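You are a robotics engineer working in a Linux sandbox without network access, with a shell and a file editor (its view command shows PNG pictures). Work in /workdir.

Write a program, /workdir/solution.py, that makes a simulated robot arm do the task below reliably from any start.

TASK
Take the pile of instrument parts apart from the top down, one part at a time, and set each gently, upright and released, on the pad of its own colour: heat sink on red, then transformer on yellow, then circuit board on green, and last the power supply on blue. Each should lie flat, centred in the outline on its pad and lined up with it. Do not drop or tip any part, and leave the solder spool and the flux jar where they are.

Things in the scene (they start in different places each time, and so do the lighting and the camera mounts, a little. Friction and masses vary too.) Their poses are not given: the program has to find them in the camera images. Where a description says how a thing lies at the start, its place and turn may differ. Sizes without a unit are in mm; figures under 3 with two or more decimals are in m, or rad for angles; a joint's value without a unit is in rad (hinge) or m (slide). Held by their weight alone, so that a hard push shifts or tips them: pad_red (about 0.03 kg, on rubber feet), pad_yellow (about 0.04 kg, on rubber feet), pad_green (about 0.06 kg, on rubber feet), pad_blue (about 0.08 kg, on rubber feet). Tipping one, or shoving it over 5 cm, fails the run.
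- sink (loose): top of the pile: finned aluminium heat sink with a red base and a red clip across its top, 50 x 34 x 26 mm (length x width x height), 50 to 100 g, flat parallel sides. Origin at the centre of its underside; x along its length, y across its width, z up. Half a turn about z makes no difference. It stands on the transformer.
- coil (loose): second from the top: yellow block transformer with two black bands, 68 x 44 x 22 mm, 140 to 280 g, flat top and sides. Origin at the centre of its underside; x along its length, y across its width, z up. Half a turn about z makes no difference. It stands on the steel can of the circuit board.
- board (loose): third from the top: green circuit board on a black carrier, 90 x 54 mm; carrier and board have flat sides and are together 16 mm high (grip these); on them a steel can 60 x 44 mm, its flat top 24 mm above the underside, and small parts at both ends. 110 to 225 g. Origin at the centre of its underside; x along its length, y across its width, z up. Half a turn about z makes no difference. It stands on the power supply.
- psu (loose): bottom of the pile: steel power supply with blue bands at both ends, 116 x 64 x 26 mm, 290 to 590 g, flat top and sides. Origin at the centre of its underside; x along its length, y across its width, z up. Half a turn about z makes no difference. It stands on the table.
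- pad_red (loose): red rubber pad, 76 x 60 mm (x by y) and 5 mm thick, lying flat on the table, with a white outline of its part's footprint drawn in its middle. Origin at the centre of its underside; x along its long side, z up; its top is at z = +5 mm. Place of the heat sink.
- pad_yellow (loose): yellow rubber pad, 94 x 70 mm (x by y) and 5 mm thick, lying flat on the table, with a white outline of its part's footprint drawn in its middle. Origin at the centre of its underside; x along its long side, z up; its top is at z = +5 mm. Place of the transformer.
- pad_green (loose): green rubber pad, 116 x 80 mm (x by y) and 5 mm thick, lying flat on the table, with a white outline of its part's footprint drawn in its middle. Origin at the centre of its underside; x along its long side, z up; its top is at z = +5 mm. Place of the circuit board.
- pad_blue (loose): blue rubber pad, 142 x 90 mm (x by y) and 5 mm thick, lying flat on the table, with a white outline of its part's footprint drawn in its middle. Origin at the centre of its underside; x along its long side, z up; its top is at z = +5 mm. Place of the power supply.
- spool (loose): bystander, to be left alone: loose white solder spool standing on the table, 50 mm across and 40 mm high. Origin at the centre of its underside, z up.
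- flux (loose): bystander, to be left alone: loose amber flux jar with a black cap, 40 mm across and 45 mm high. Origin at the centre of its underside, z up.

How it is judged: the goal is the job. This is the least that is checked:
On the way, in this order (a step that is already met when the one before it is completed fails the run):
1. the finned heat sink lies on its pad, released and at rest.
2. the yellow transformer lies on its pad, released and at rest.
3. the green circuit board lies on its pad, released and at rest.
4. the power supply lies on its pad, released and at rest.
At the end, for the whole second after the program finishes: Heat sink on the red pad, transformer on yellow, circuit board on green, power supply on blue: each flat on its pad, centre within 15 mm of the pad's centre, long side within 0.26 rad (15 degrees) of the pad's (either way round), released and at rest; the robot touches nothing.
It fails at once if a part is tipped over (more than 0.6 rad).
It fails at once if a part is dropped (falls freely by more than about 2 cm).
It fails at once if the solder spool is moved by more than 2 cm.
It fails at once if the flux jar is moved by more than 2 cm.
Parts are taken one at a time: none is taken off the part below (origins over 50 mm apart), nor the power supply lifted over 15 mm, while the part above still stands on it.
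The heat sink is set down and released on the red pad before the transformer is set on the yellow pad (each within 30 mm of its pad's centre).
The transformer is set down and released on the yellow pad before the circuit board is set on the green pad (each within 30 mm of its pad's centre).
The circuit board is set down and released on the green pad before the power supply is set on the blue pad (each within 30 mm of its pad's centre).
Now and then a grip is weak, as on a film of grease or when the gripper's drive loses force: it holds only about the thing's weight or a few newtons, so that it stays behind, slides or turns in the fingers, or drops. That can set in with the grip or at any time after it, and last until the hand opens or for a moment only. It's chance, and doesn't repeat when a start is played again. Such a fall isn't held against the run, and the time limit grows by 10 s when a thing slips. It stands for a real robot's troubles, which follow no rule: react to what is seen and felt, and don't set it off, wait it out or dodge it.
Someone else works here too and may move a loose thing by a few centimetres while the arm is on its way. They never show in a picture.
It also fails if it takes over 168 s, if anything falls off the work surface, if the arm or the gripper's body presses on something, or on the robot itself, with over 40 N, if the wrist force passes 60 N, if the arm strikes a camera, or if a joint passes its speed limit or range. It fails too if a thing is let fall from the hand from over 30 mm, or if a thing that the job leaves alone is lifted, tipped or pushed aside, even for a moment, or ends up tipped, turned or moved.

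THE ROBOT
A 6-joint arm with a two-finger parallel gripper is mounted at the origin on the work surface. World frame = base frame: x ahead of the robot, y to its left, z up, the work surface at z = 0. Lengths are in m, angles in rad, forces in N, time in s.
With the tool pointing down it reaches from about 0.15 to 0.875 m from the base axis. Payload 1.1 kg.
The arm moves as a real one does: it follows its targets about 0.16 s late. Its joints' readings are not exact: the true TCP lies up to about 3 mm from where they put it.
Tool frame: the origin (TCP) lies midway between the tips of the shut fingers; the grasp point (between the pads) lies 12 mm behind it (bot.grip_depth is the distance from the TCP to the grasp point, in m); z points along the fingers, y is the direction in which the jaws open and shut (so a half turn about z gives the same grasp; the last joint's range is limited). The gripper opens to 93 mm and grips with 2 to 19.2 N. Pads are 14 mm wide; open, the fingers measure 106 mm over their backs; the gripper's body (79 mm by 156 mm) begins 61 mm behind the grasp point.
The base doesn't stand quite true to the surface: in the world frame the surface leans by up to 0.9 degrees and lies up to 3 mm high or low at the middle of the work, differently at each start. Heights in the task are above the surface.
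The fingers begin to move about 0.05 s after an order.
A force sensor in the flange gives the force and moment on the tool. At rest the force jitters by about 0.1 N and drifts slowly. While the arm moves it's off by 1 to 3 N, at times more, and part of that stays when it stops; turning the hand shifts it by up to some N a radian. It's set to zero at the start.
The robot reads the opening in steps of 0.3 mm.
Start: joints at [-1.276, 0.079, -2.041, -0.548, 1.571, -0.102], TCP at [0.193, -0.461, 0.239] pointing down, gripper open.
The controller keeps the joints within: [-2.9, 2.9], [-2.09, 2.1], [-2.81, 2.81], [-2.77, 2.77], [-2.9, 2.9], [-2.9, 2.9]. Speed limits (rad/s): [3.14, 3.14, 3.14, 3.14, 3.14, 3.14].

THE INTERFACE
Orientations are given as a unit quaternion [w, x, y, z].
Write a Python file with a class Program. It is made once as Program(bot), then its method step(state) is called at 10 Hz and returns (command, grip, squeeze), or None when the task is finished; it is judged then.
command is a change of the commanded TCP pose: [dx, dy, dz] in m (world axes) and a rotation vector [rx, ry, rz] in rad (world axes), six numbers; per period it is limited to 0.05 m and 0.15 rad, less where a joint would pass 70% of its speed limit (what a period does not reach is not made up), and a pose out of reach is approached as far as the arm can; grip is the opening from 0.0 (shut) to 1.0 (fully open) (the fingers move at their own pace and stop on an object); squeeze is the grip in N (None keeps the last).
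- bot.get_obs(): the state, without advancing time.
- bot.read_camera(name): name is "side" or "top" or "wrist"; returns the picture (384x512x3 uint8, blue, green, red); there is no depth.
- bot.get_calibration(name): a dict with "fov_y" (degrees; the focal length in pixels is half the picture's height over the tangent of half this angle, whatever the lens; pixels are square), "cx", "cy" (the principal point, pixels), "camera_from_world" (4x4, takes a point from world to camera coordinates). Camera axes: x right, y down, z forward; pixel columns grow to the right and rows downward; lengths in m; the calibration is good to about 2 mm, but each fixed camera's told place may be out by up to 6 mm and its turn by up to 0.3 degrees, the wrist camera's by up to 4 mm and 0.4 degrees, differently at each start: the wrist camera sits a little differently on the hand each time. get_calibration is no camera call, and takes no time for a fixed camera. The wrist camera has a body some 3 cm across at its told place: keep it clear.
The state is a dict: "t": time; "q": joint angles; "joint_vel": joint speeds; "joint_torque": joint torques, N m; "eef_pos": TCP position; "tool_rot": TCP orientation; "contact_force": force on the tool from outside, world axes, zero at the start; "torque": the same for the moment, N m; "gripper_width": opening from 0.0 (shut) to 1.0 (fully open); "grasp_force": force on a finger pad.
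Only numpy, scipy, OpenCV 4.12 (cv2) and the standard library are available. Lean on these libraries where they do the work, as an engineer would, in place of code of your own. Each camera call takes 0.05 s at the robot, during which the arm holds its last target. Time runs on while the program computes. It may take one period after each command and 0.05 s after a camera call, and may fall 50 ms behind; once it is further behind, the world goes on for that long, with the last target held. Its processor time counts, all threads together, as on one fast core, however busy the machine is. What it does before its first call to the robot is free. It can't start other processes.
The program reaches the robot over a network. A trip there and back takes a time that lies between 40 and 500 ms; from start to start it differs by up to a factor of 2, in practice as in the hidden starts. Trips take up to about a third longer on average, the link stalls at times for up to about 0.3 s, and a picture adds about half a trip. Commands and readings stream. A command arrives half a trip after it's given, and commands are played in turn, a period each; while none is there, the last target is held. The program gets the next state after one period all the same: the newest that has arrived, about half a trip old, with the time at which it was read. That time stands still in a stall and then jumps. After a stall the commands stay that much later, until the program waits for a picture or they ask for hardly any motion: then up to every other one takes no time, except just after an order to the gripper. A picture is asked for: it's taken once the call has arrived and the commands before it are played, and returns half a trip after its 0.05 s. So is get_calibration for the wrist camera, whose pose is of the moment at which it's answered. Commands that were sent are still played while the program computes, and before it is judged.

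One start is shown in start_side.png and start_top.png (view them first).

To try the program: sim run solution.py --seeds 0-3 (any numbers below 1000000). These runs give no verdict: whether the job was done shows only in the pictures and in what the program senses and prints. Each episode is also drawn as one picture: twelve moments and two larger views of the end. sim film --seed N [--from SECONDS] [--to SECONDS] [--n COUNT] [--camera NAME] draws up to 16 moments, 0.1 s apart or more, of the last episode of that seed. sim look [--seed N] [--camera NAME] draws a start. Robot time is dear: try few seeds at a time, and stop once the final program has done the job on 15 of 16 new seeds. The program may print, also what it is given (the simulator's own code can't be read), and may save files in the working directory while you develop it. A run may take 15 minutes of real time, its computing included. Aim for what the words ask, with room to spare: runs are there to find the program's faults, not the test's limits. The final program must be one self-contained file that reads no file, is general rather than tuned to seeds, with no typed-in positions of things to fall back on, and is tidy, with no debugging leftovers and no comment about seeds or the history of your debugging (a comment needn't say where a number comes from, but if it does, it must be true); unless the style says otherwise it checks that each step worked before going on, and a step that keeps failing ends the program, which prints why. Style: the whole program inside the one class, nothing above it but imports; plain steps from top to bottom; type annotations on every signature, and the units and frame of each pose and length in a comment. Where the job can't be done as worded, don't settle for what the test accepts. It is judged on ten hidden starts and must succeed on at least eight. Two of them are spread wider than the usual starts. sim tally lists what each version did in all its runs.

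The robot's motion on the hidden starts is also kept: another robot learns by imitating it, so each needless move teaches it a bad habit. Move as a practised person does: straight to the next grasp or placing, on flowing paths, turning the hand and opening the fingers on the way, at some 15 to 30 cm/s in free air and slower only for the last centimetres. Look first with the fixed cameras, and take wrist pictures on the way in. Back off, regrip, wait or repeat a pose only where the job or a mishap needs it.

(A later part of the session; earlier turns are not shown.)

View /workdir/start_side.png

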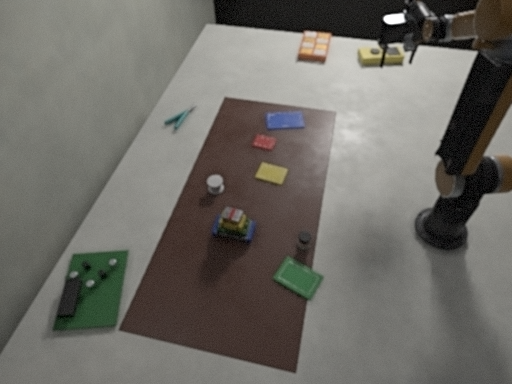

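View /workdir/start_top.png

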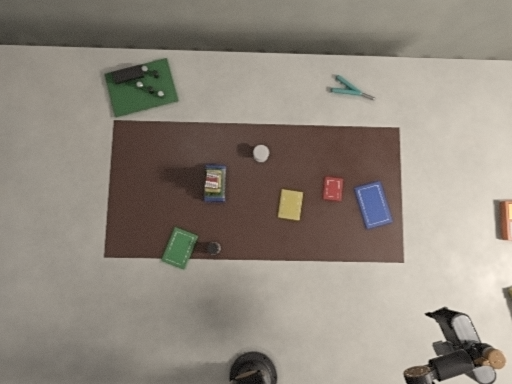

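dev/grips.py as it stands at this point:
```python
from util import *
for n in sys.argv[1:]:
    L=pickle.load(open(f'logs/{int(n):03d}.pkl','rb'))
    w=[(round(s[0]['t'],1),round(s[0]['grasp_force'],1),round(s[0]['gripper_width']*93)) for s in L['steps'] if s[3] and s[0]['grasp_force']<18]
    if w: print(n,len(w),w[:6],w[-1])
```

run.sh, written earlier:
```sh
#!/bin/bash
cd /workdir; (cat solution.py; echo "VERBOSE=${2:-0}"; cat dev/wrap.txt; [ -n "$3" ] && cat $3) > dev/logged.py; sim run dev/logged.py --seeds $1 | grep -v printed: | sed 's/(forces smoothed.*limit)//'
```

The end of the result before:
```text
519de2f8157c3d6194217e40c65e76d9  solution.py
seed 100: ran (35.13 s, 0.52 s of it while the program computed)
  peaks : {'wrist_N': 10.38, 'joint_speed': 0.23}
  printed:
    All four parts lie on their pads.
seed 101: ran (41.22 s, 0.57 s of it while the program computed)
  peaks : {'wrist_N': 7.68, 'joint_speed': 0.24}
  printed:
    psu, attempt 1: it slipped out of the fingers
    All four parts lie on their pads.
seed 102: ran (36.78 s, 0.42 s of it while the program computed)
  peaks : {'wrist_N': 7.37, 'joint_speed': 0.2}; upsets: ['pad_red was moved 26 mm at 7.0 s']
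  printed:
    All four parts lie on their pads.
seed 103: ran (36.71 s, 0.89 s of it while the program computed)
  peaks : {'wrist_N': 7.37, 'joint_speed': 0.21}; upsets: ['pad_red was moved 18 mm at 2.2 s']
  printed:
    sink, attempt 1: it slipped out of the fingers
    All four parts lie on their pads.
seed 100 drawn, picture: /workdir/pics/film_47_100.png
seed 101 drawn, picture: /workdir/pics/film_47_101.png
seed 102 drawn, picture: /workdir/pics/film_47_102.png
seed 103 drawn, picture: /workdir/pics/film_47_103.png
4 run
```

```bash
cd /workdir; cat > dev/ends.py <<'E'
import sys,glob,cv2,numpy as np
rows=[]
for s in sys.argv[1:]:
    im=cv2.imread(sorted(glob.glob(f'pics/film_*_{s}.png'),key=lambda f:int(f.split('_')[1]))[-1]);o=im[675:,:]
    import subprocess;p=subprocess.run(['sim','look','--seed',s,'--camera','top'],capture_output=True,text=True).stdout.split()[1]
    st=cv2.resize(cv2.imread(p),(600,450));c=lambda x:cv2.resize(x[100:370,80:530],None,fx=1.7,fy=1.7,interpolation=cv2.INTER_CUBIC)
    r=np.hstack([c(st),c(o[:,600:]),cv2.resize(o[:,120:480],(367,459))]);cv2.putText(r,s,(5,25),0,.9,(0,0,255),2);rows.append(r)
cv2.imwrite('m1.png',np.vstack(rows))
E
python3 dev/ends.py 100 101 102 103
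```

View /workdir/m1.png

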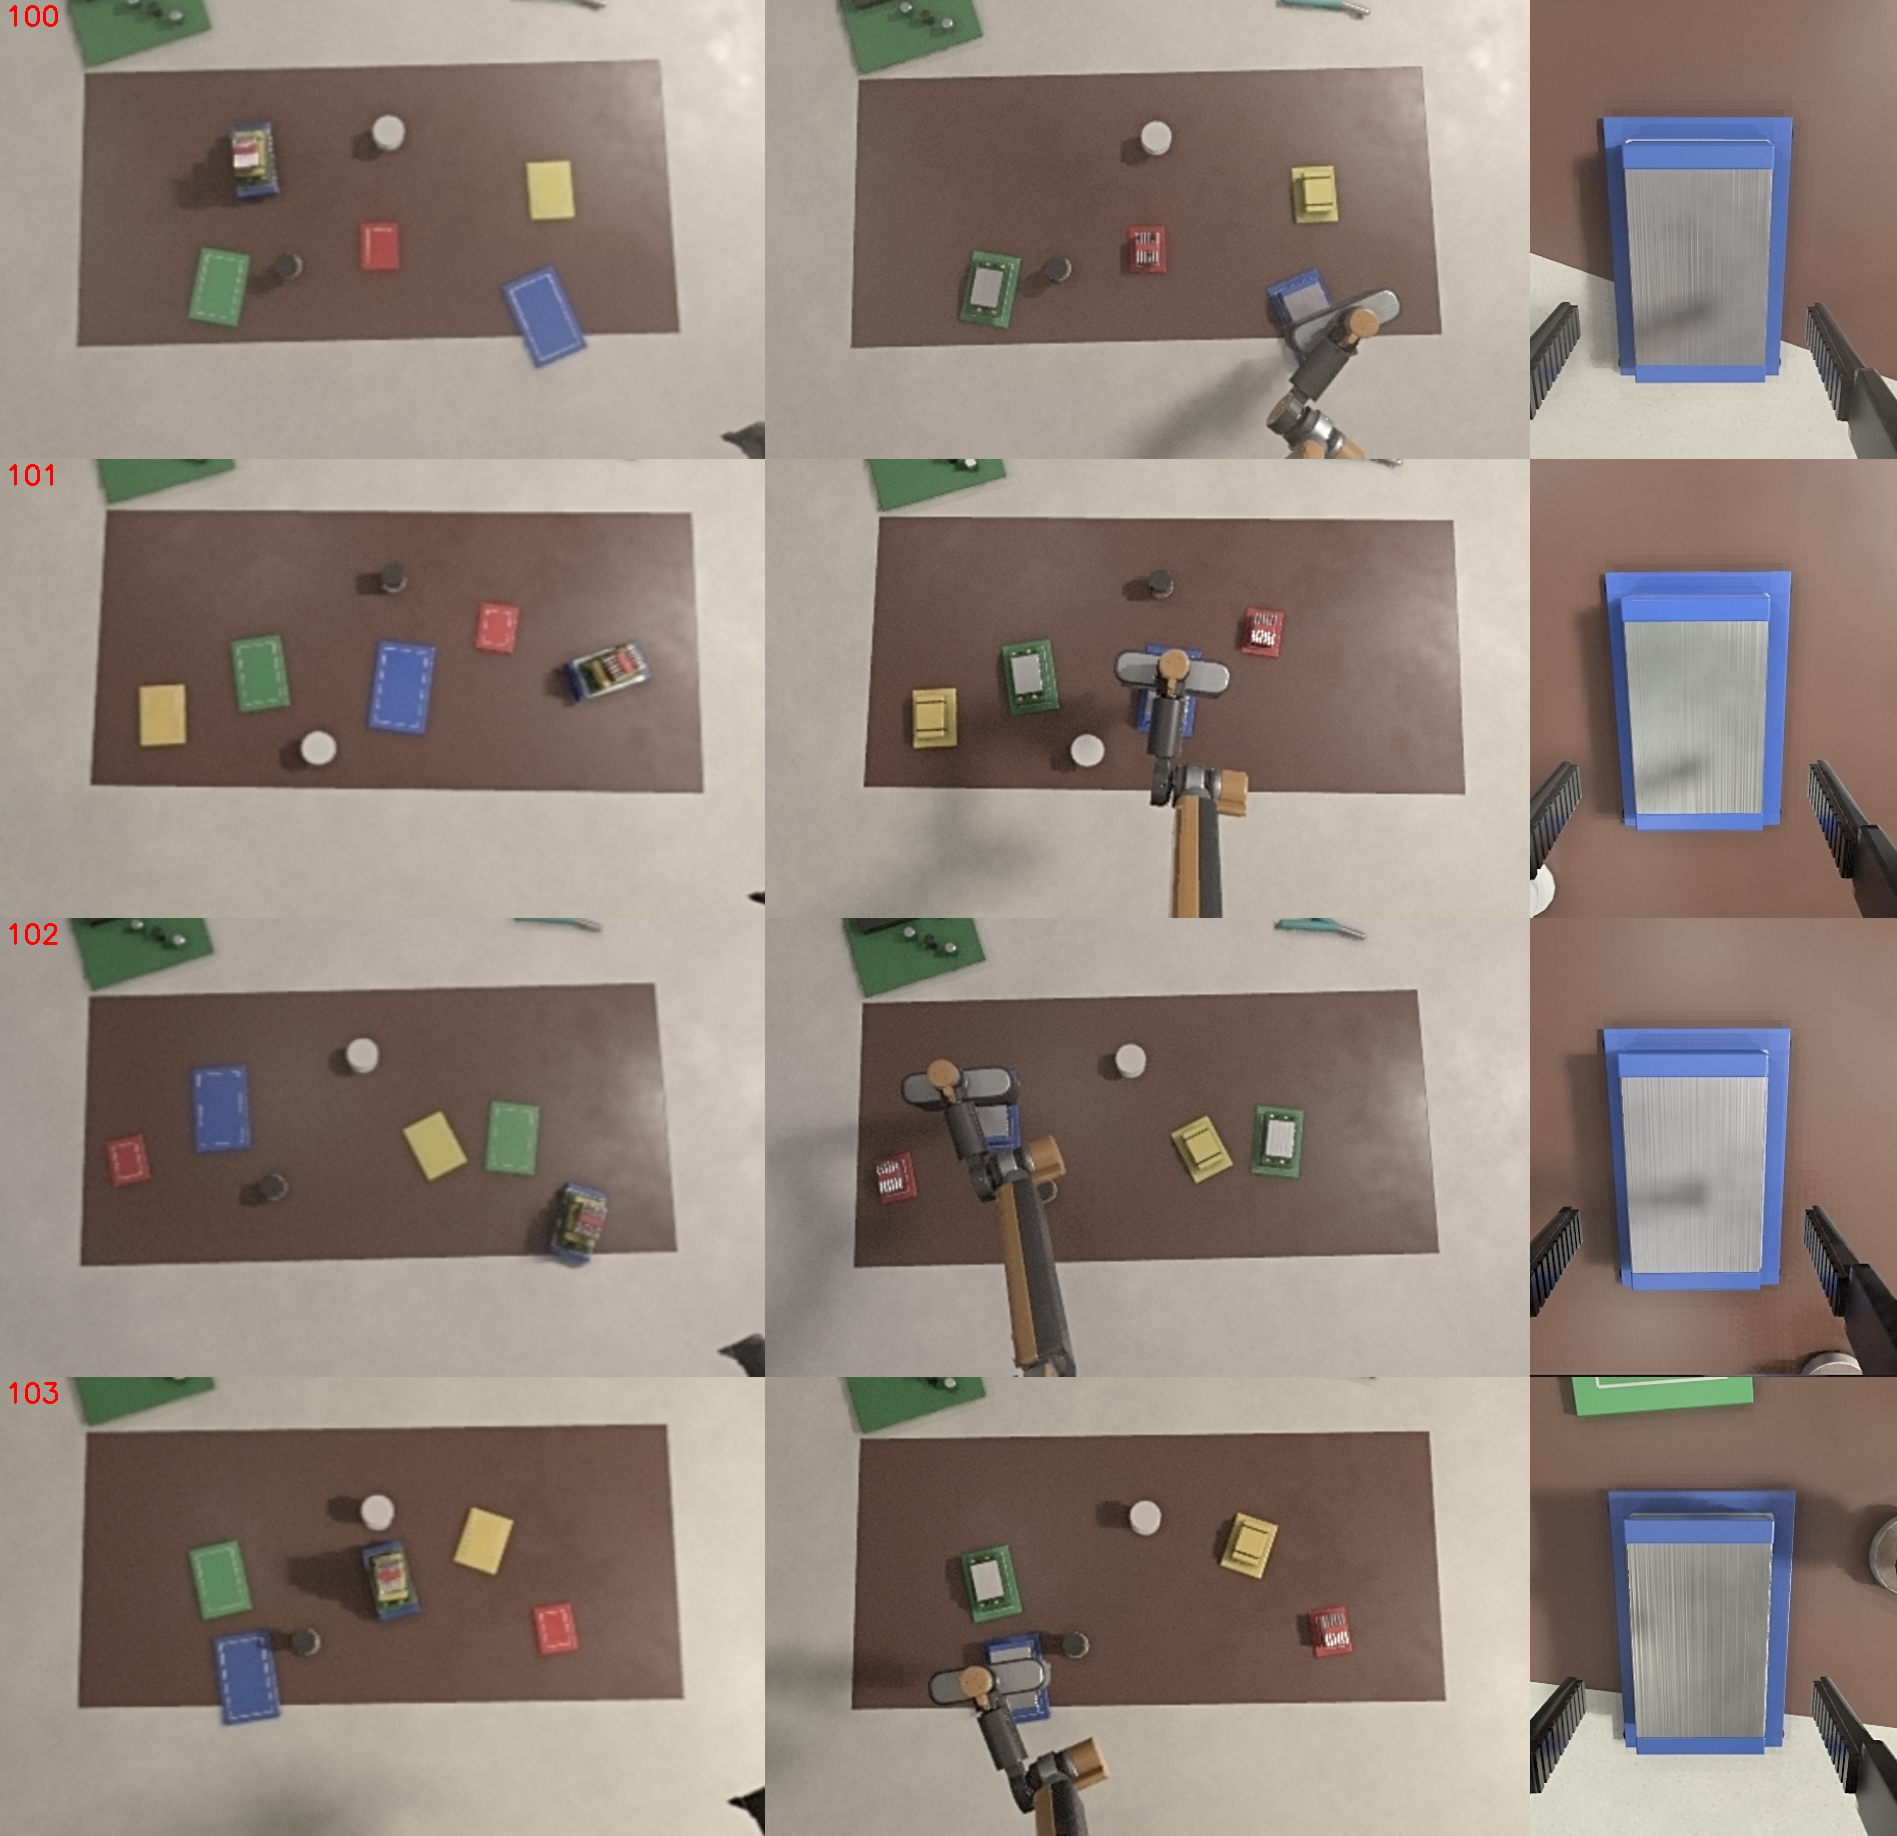

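```bash
cd /workdir; sim film --seed 103 --from 3.5 --to 9.5 --n 16 --camera wrist; sim film --seed 101 --from 29 --to 36.5 --n 16 --camera wrist; python3 -c "
import cv2,glob,numpy as np
a=[cv2.imread(sorted(glob.glob(f'pics/part_*_{s}.png'))[-1]) for s in (103,101)];cv2.imwrite('m2.png',np.vstack(a))"; sim run solution.py --seeds 104-109 | sed 's/(forces smoothed.*limit)//' | tee -a final.txt | grep -v -e drawn -e printed:
```

View /workdir/m2.png

```text
picture: /workdir/pics/part_2_103.png
picture: /workdir/pics/part_3_101.png
seed 104: ran (38.39 s, 0.51 s of it while the program computed)
  peaks : {'wrist_N': 7.37, 'joint_speed': 0.32}
    board, attempt 1: it slipped out of the fingers
    All four parts lie on their pads.
seed 105: ran (35.32 s, 0.48 s of it while the program computed)
  peaks : {'wrist_N': 9.28, 'joint_speed': 0.49}; upsets: ['pad_red was moved 29 mm at 4.3 s']
    All four parts lie on their pads.
seed 106: ran (37.72 s, 0.49 s of it while the program computed)
  peaks : {'wrist_N': 9.79, 'joint_speed': 0.27}
    All four parts lie on their pads.
seed 107: ran (38.36 s, 0.48 s of it while the program computed)
  peaks : {'wrist_N': 12.49, 'joint_speed': 0.45}
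    All four parts lie on their pads.
seed 108: ran (48.48 s, 0.59 s of it while the program computed)
  peaks : {'wrist_N': 6.88, 'joint_speed': 0.33}; upsets: ['pad_red was moved 27 mm at 7.8 s']
    coil, attempt 1: it slipped out of the fingers
    board, attempt 1: it slipped out of the fingers
    All four parts lie on their pads.
seed 109: ran (43.17 s, 0.78 s of it while the program computed)
  peaks : {'wrist_N': 7.02, 'joint_speed': 0.45}
    sink, attempt 1: it slipped out of the fingers
    board, attempt 1: it slipped out of the fingers
    All four parts lie on their pads.
6 run
```

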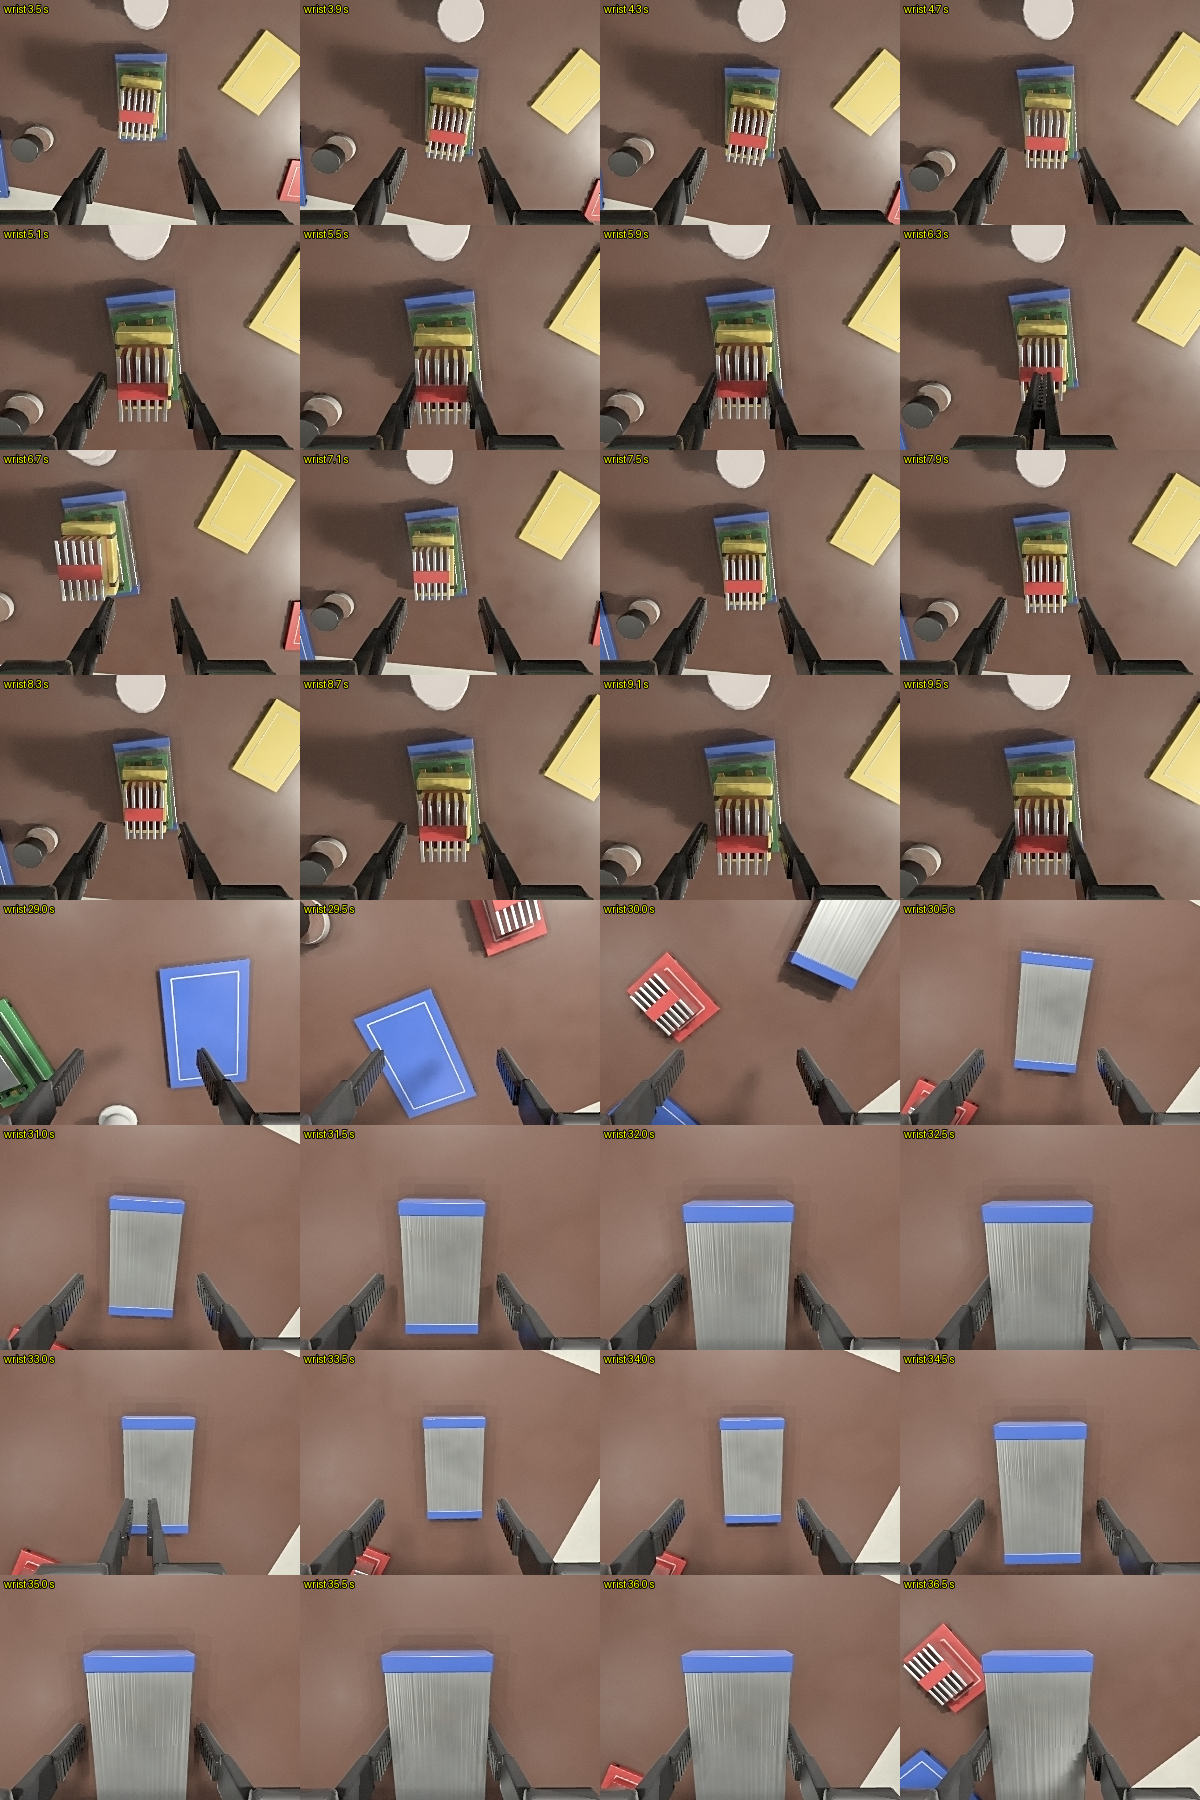

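```bash
cd /workdir; python3 dev/ends.py 104 105 106; cp m1.png e1.png; python3 dev/ends.py 107 108 109; cp m1.png e2.png; sim film --seed 109 --from 4 --to 34 --n 16 --camera top; dev/run.sh 108-109 | grep -v drawn; python3 dev/grips.py 20 21
```

View /workdir/e1.png

View /workdir/e2.png

```text
picture: /workdir/pics/part_4_109.png
seed 108: ran (45.95 s, 0.62 s of it while the program computed)
  peaks : {'wrist_N': 9.88, 'joint_speed': 0.33}; upsets: ['pad_red was moved 27 mm at 7.9 s']
      9.1 pad_red    ok m1.00 d0.28  delta [-19.1 -11.1  -0.5] yaw 0.5 pitch 0.0
    11.1 placed? sink True [ 2.2 -0.9  4.7] yaw -0.1
    19.6 placed? coil True [-1.8 -1.5  3.6] yaw -1.0
    29.1 placed? board True [ 2.2 -1.1  4.1] yaw -0.3
    psu, attempt 1: it slipped out of the fingers
    35.8 placed? psu False [ -5.3 764.   -3.7] yaw 45.1
      41.8 HELD psu [ 1.2 -0.   0.9] pitch -0.0 m 0.77 best 0.77
    44.1 placed? psu True [ 1.8 -1.9  4.5] yaw 0.4
    All four parts lie on their pads.
    /workdir/logs/021.pkl
seed 109: ran (38.48 s, 0.45 s of it while the program computed)
  peaks : {'wrist_N': 9.49, 'joint_speed': 0.45}
    12.7 placed? sink True [2.5 1.  4.6] yaw 0.0
    20.3 placed? coil True [ 1.3 -1.1  3.4] yaw -0.7
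    28.1 placed? board True [1.2 0.8 4.7] yaw -0.3
    36.6 placed? psu True [ 1.  -1.2  5.2] yaw 0.2
    All four parts lie on their pads.
    /workdir/logs/020.pkl
2 run
20 49 [(6.9, 9.1, 34), (7.0, 8.9, 34), (7.1, 8.9, 34), (7.2, 8.9, 34), (7.3, 8.9, 34), (7.4, 8.9, 34)] (12.0, 8.9, 34)
21 4 [(34.6, 9.4, 64), (34.7, 8.1, 64), (34.8, 8.1, 64), (34.9, 8.1, 64)] (34.9, 8.1, 64)
```

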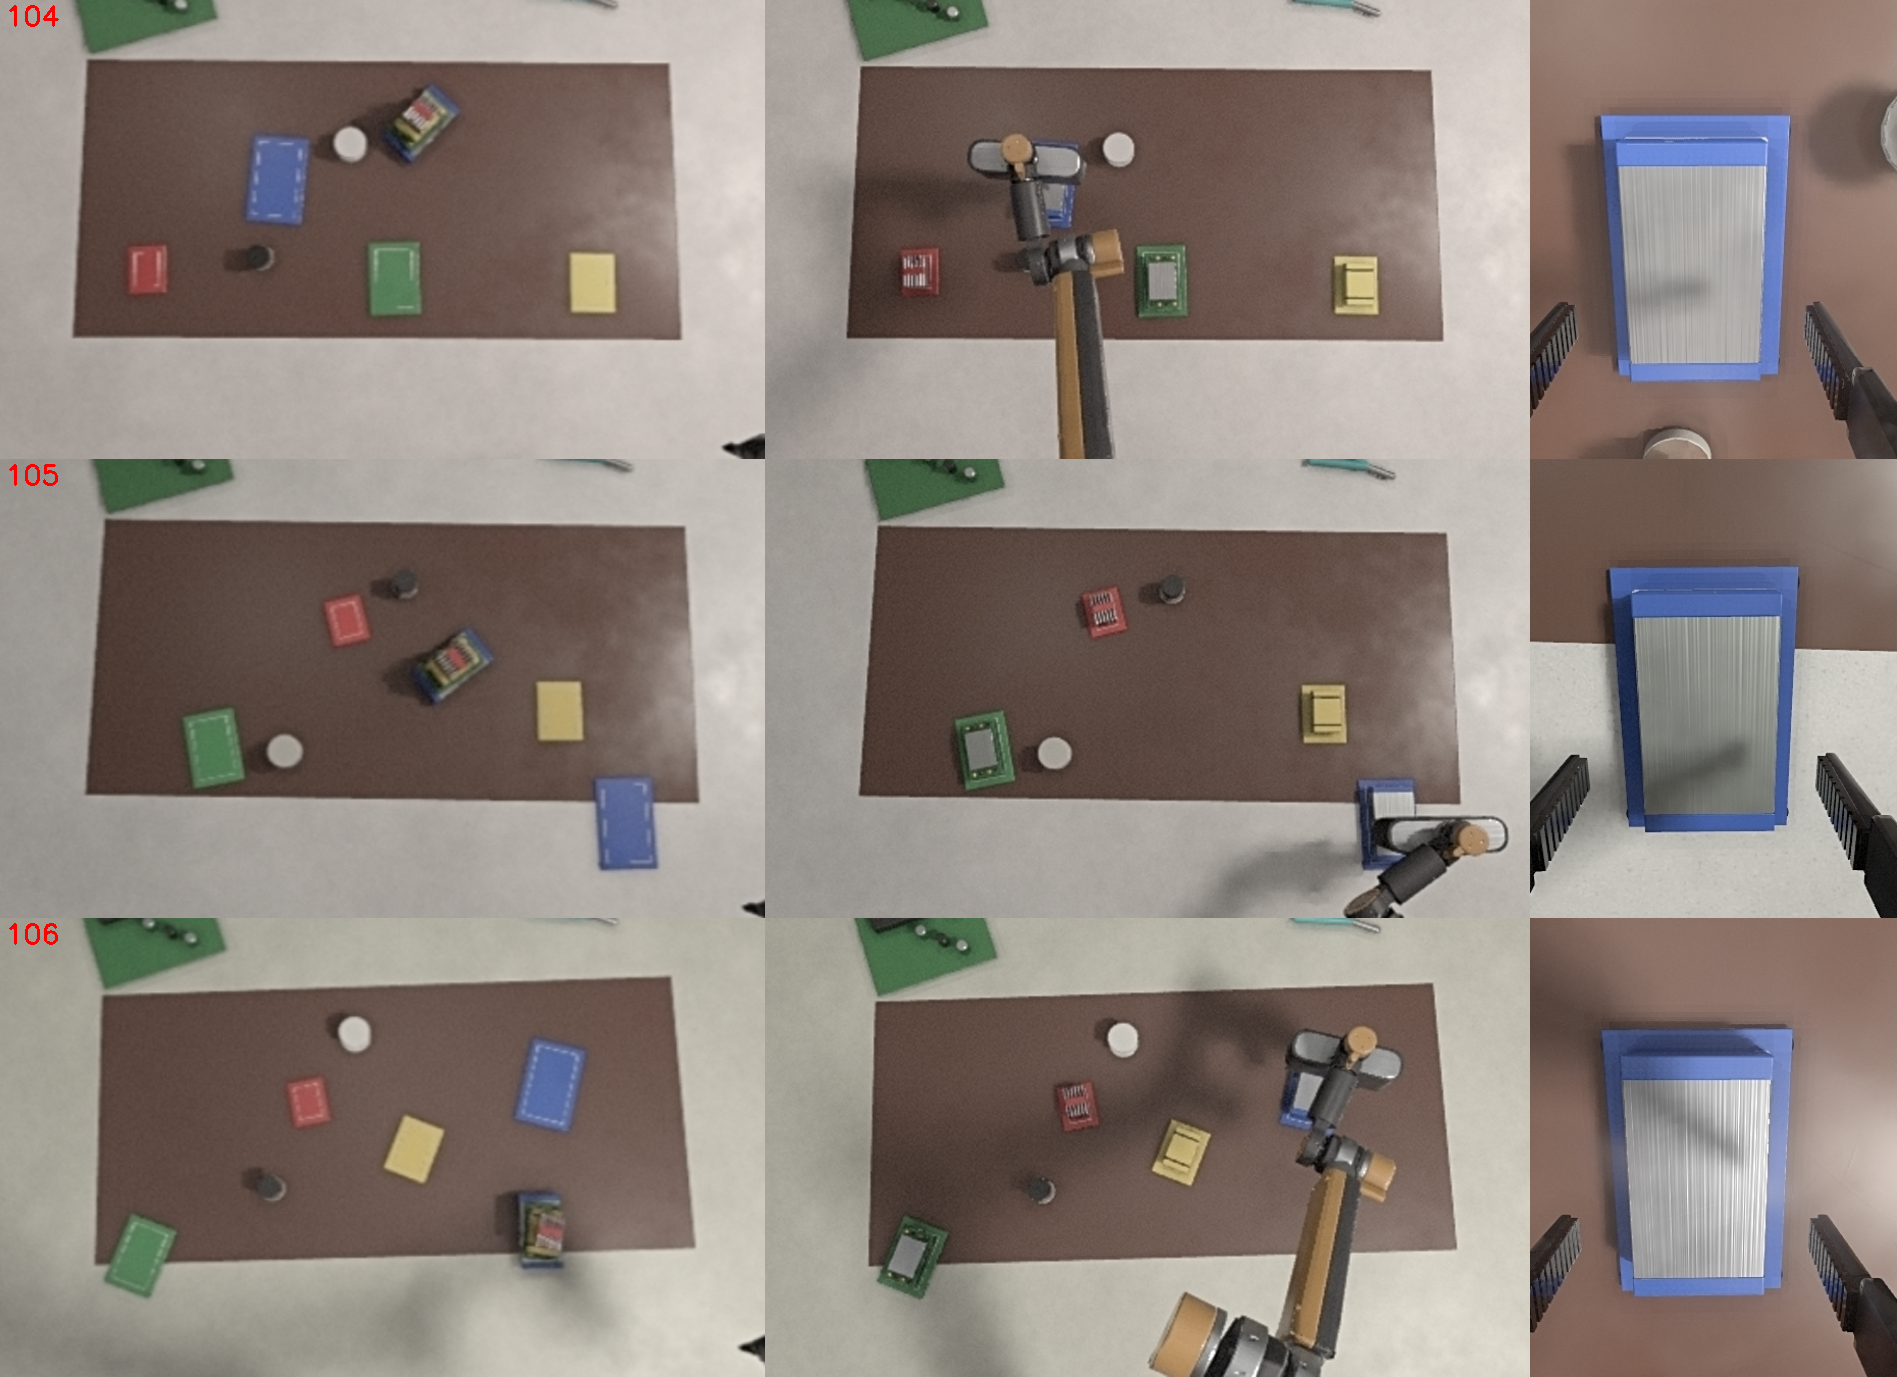

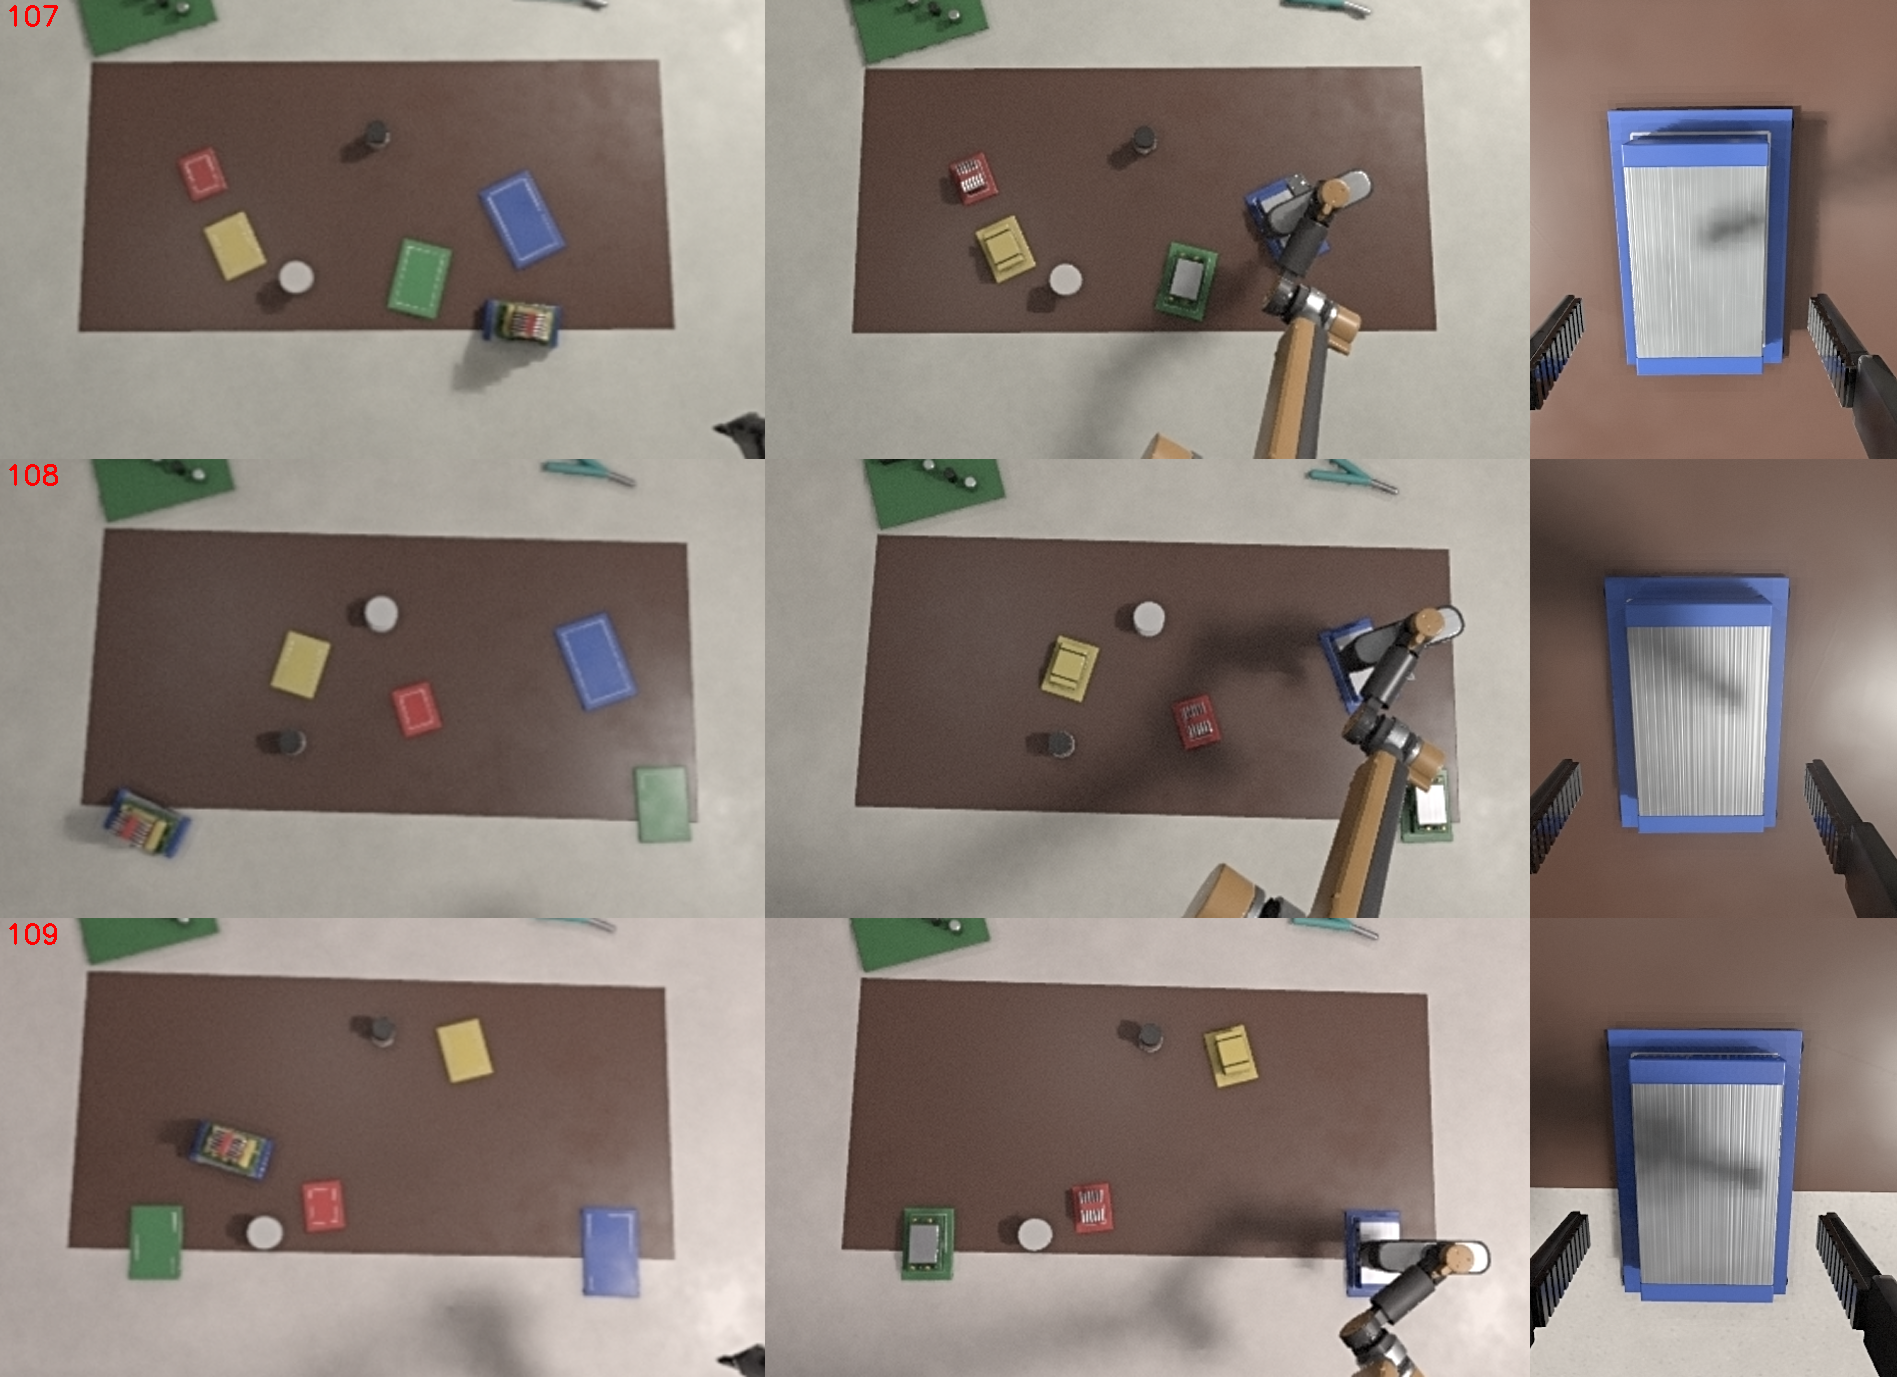

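```bash
cd /workdir; md5sum solution.py; sim run solution.py --seeds 110-115 | sed 's/(forces smoothed.*limit)//' | tee -a final.txt
```

```text
519de2f8157c3d6194217e40c65e76d9  solution.py
seed 110: ran (35.05 s, 0.47 s of it while the program computed)
  peaks : {'wrist_N': 8.39, 'joint_speed': 0.31}
  printed:
    All four parts lie on their pads.
seed 111: ran (32.65 s, 0.47 s of it while the program computed)
  peaks : {'wrist_N': 15.47, 'joint_speed': 0.46}
  printed:
    All four parts lie on their pads.
seed 112: ran (41.14 s, 0.48 s of it while the program computed)
  peaks : {'wrist_N': 7.7, 'joint_speed': 0.46}
  printed:
    All four parts lie on their pads.
seed 113: ran (35.83 s, 0.47 s of it while the program computed)
  peaks : {'wrist_N': 7.53, 'joint_speed': 0.3}
  printed:
    All four parts lie on their pads.
seed 114: ran (39.91 s, 0.5 s of it while the program computed)
  peaks : {'wrist_N': 16.08, 'joint_speed': 0.23}
  printed:
    All four parts lie on their pads.
seed 115: ran (36.78 s, 0.57 s of it while the program computed)
  peaks : {'wrist_N': 7.51, 'joint_speed': 0.47}
  printed:
    All four parts lie on their pads.
seed 110 drawn, picture: /workdir/pics/film_61_110.png
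seed 111 drawn, picture: /workdir/pics/film_61_111.png
seed 112 drawn, picture: /workdir/pics/film_61_112.png
seed 113 drawn, picture: /workdir/pics/film_61_113.png
seed 114 drawn, picture: /workdir/pics/film_61_114.png
seed 115 drawn, picture: /workdir/pics/film_61_115.png
6 run
```

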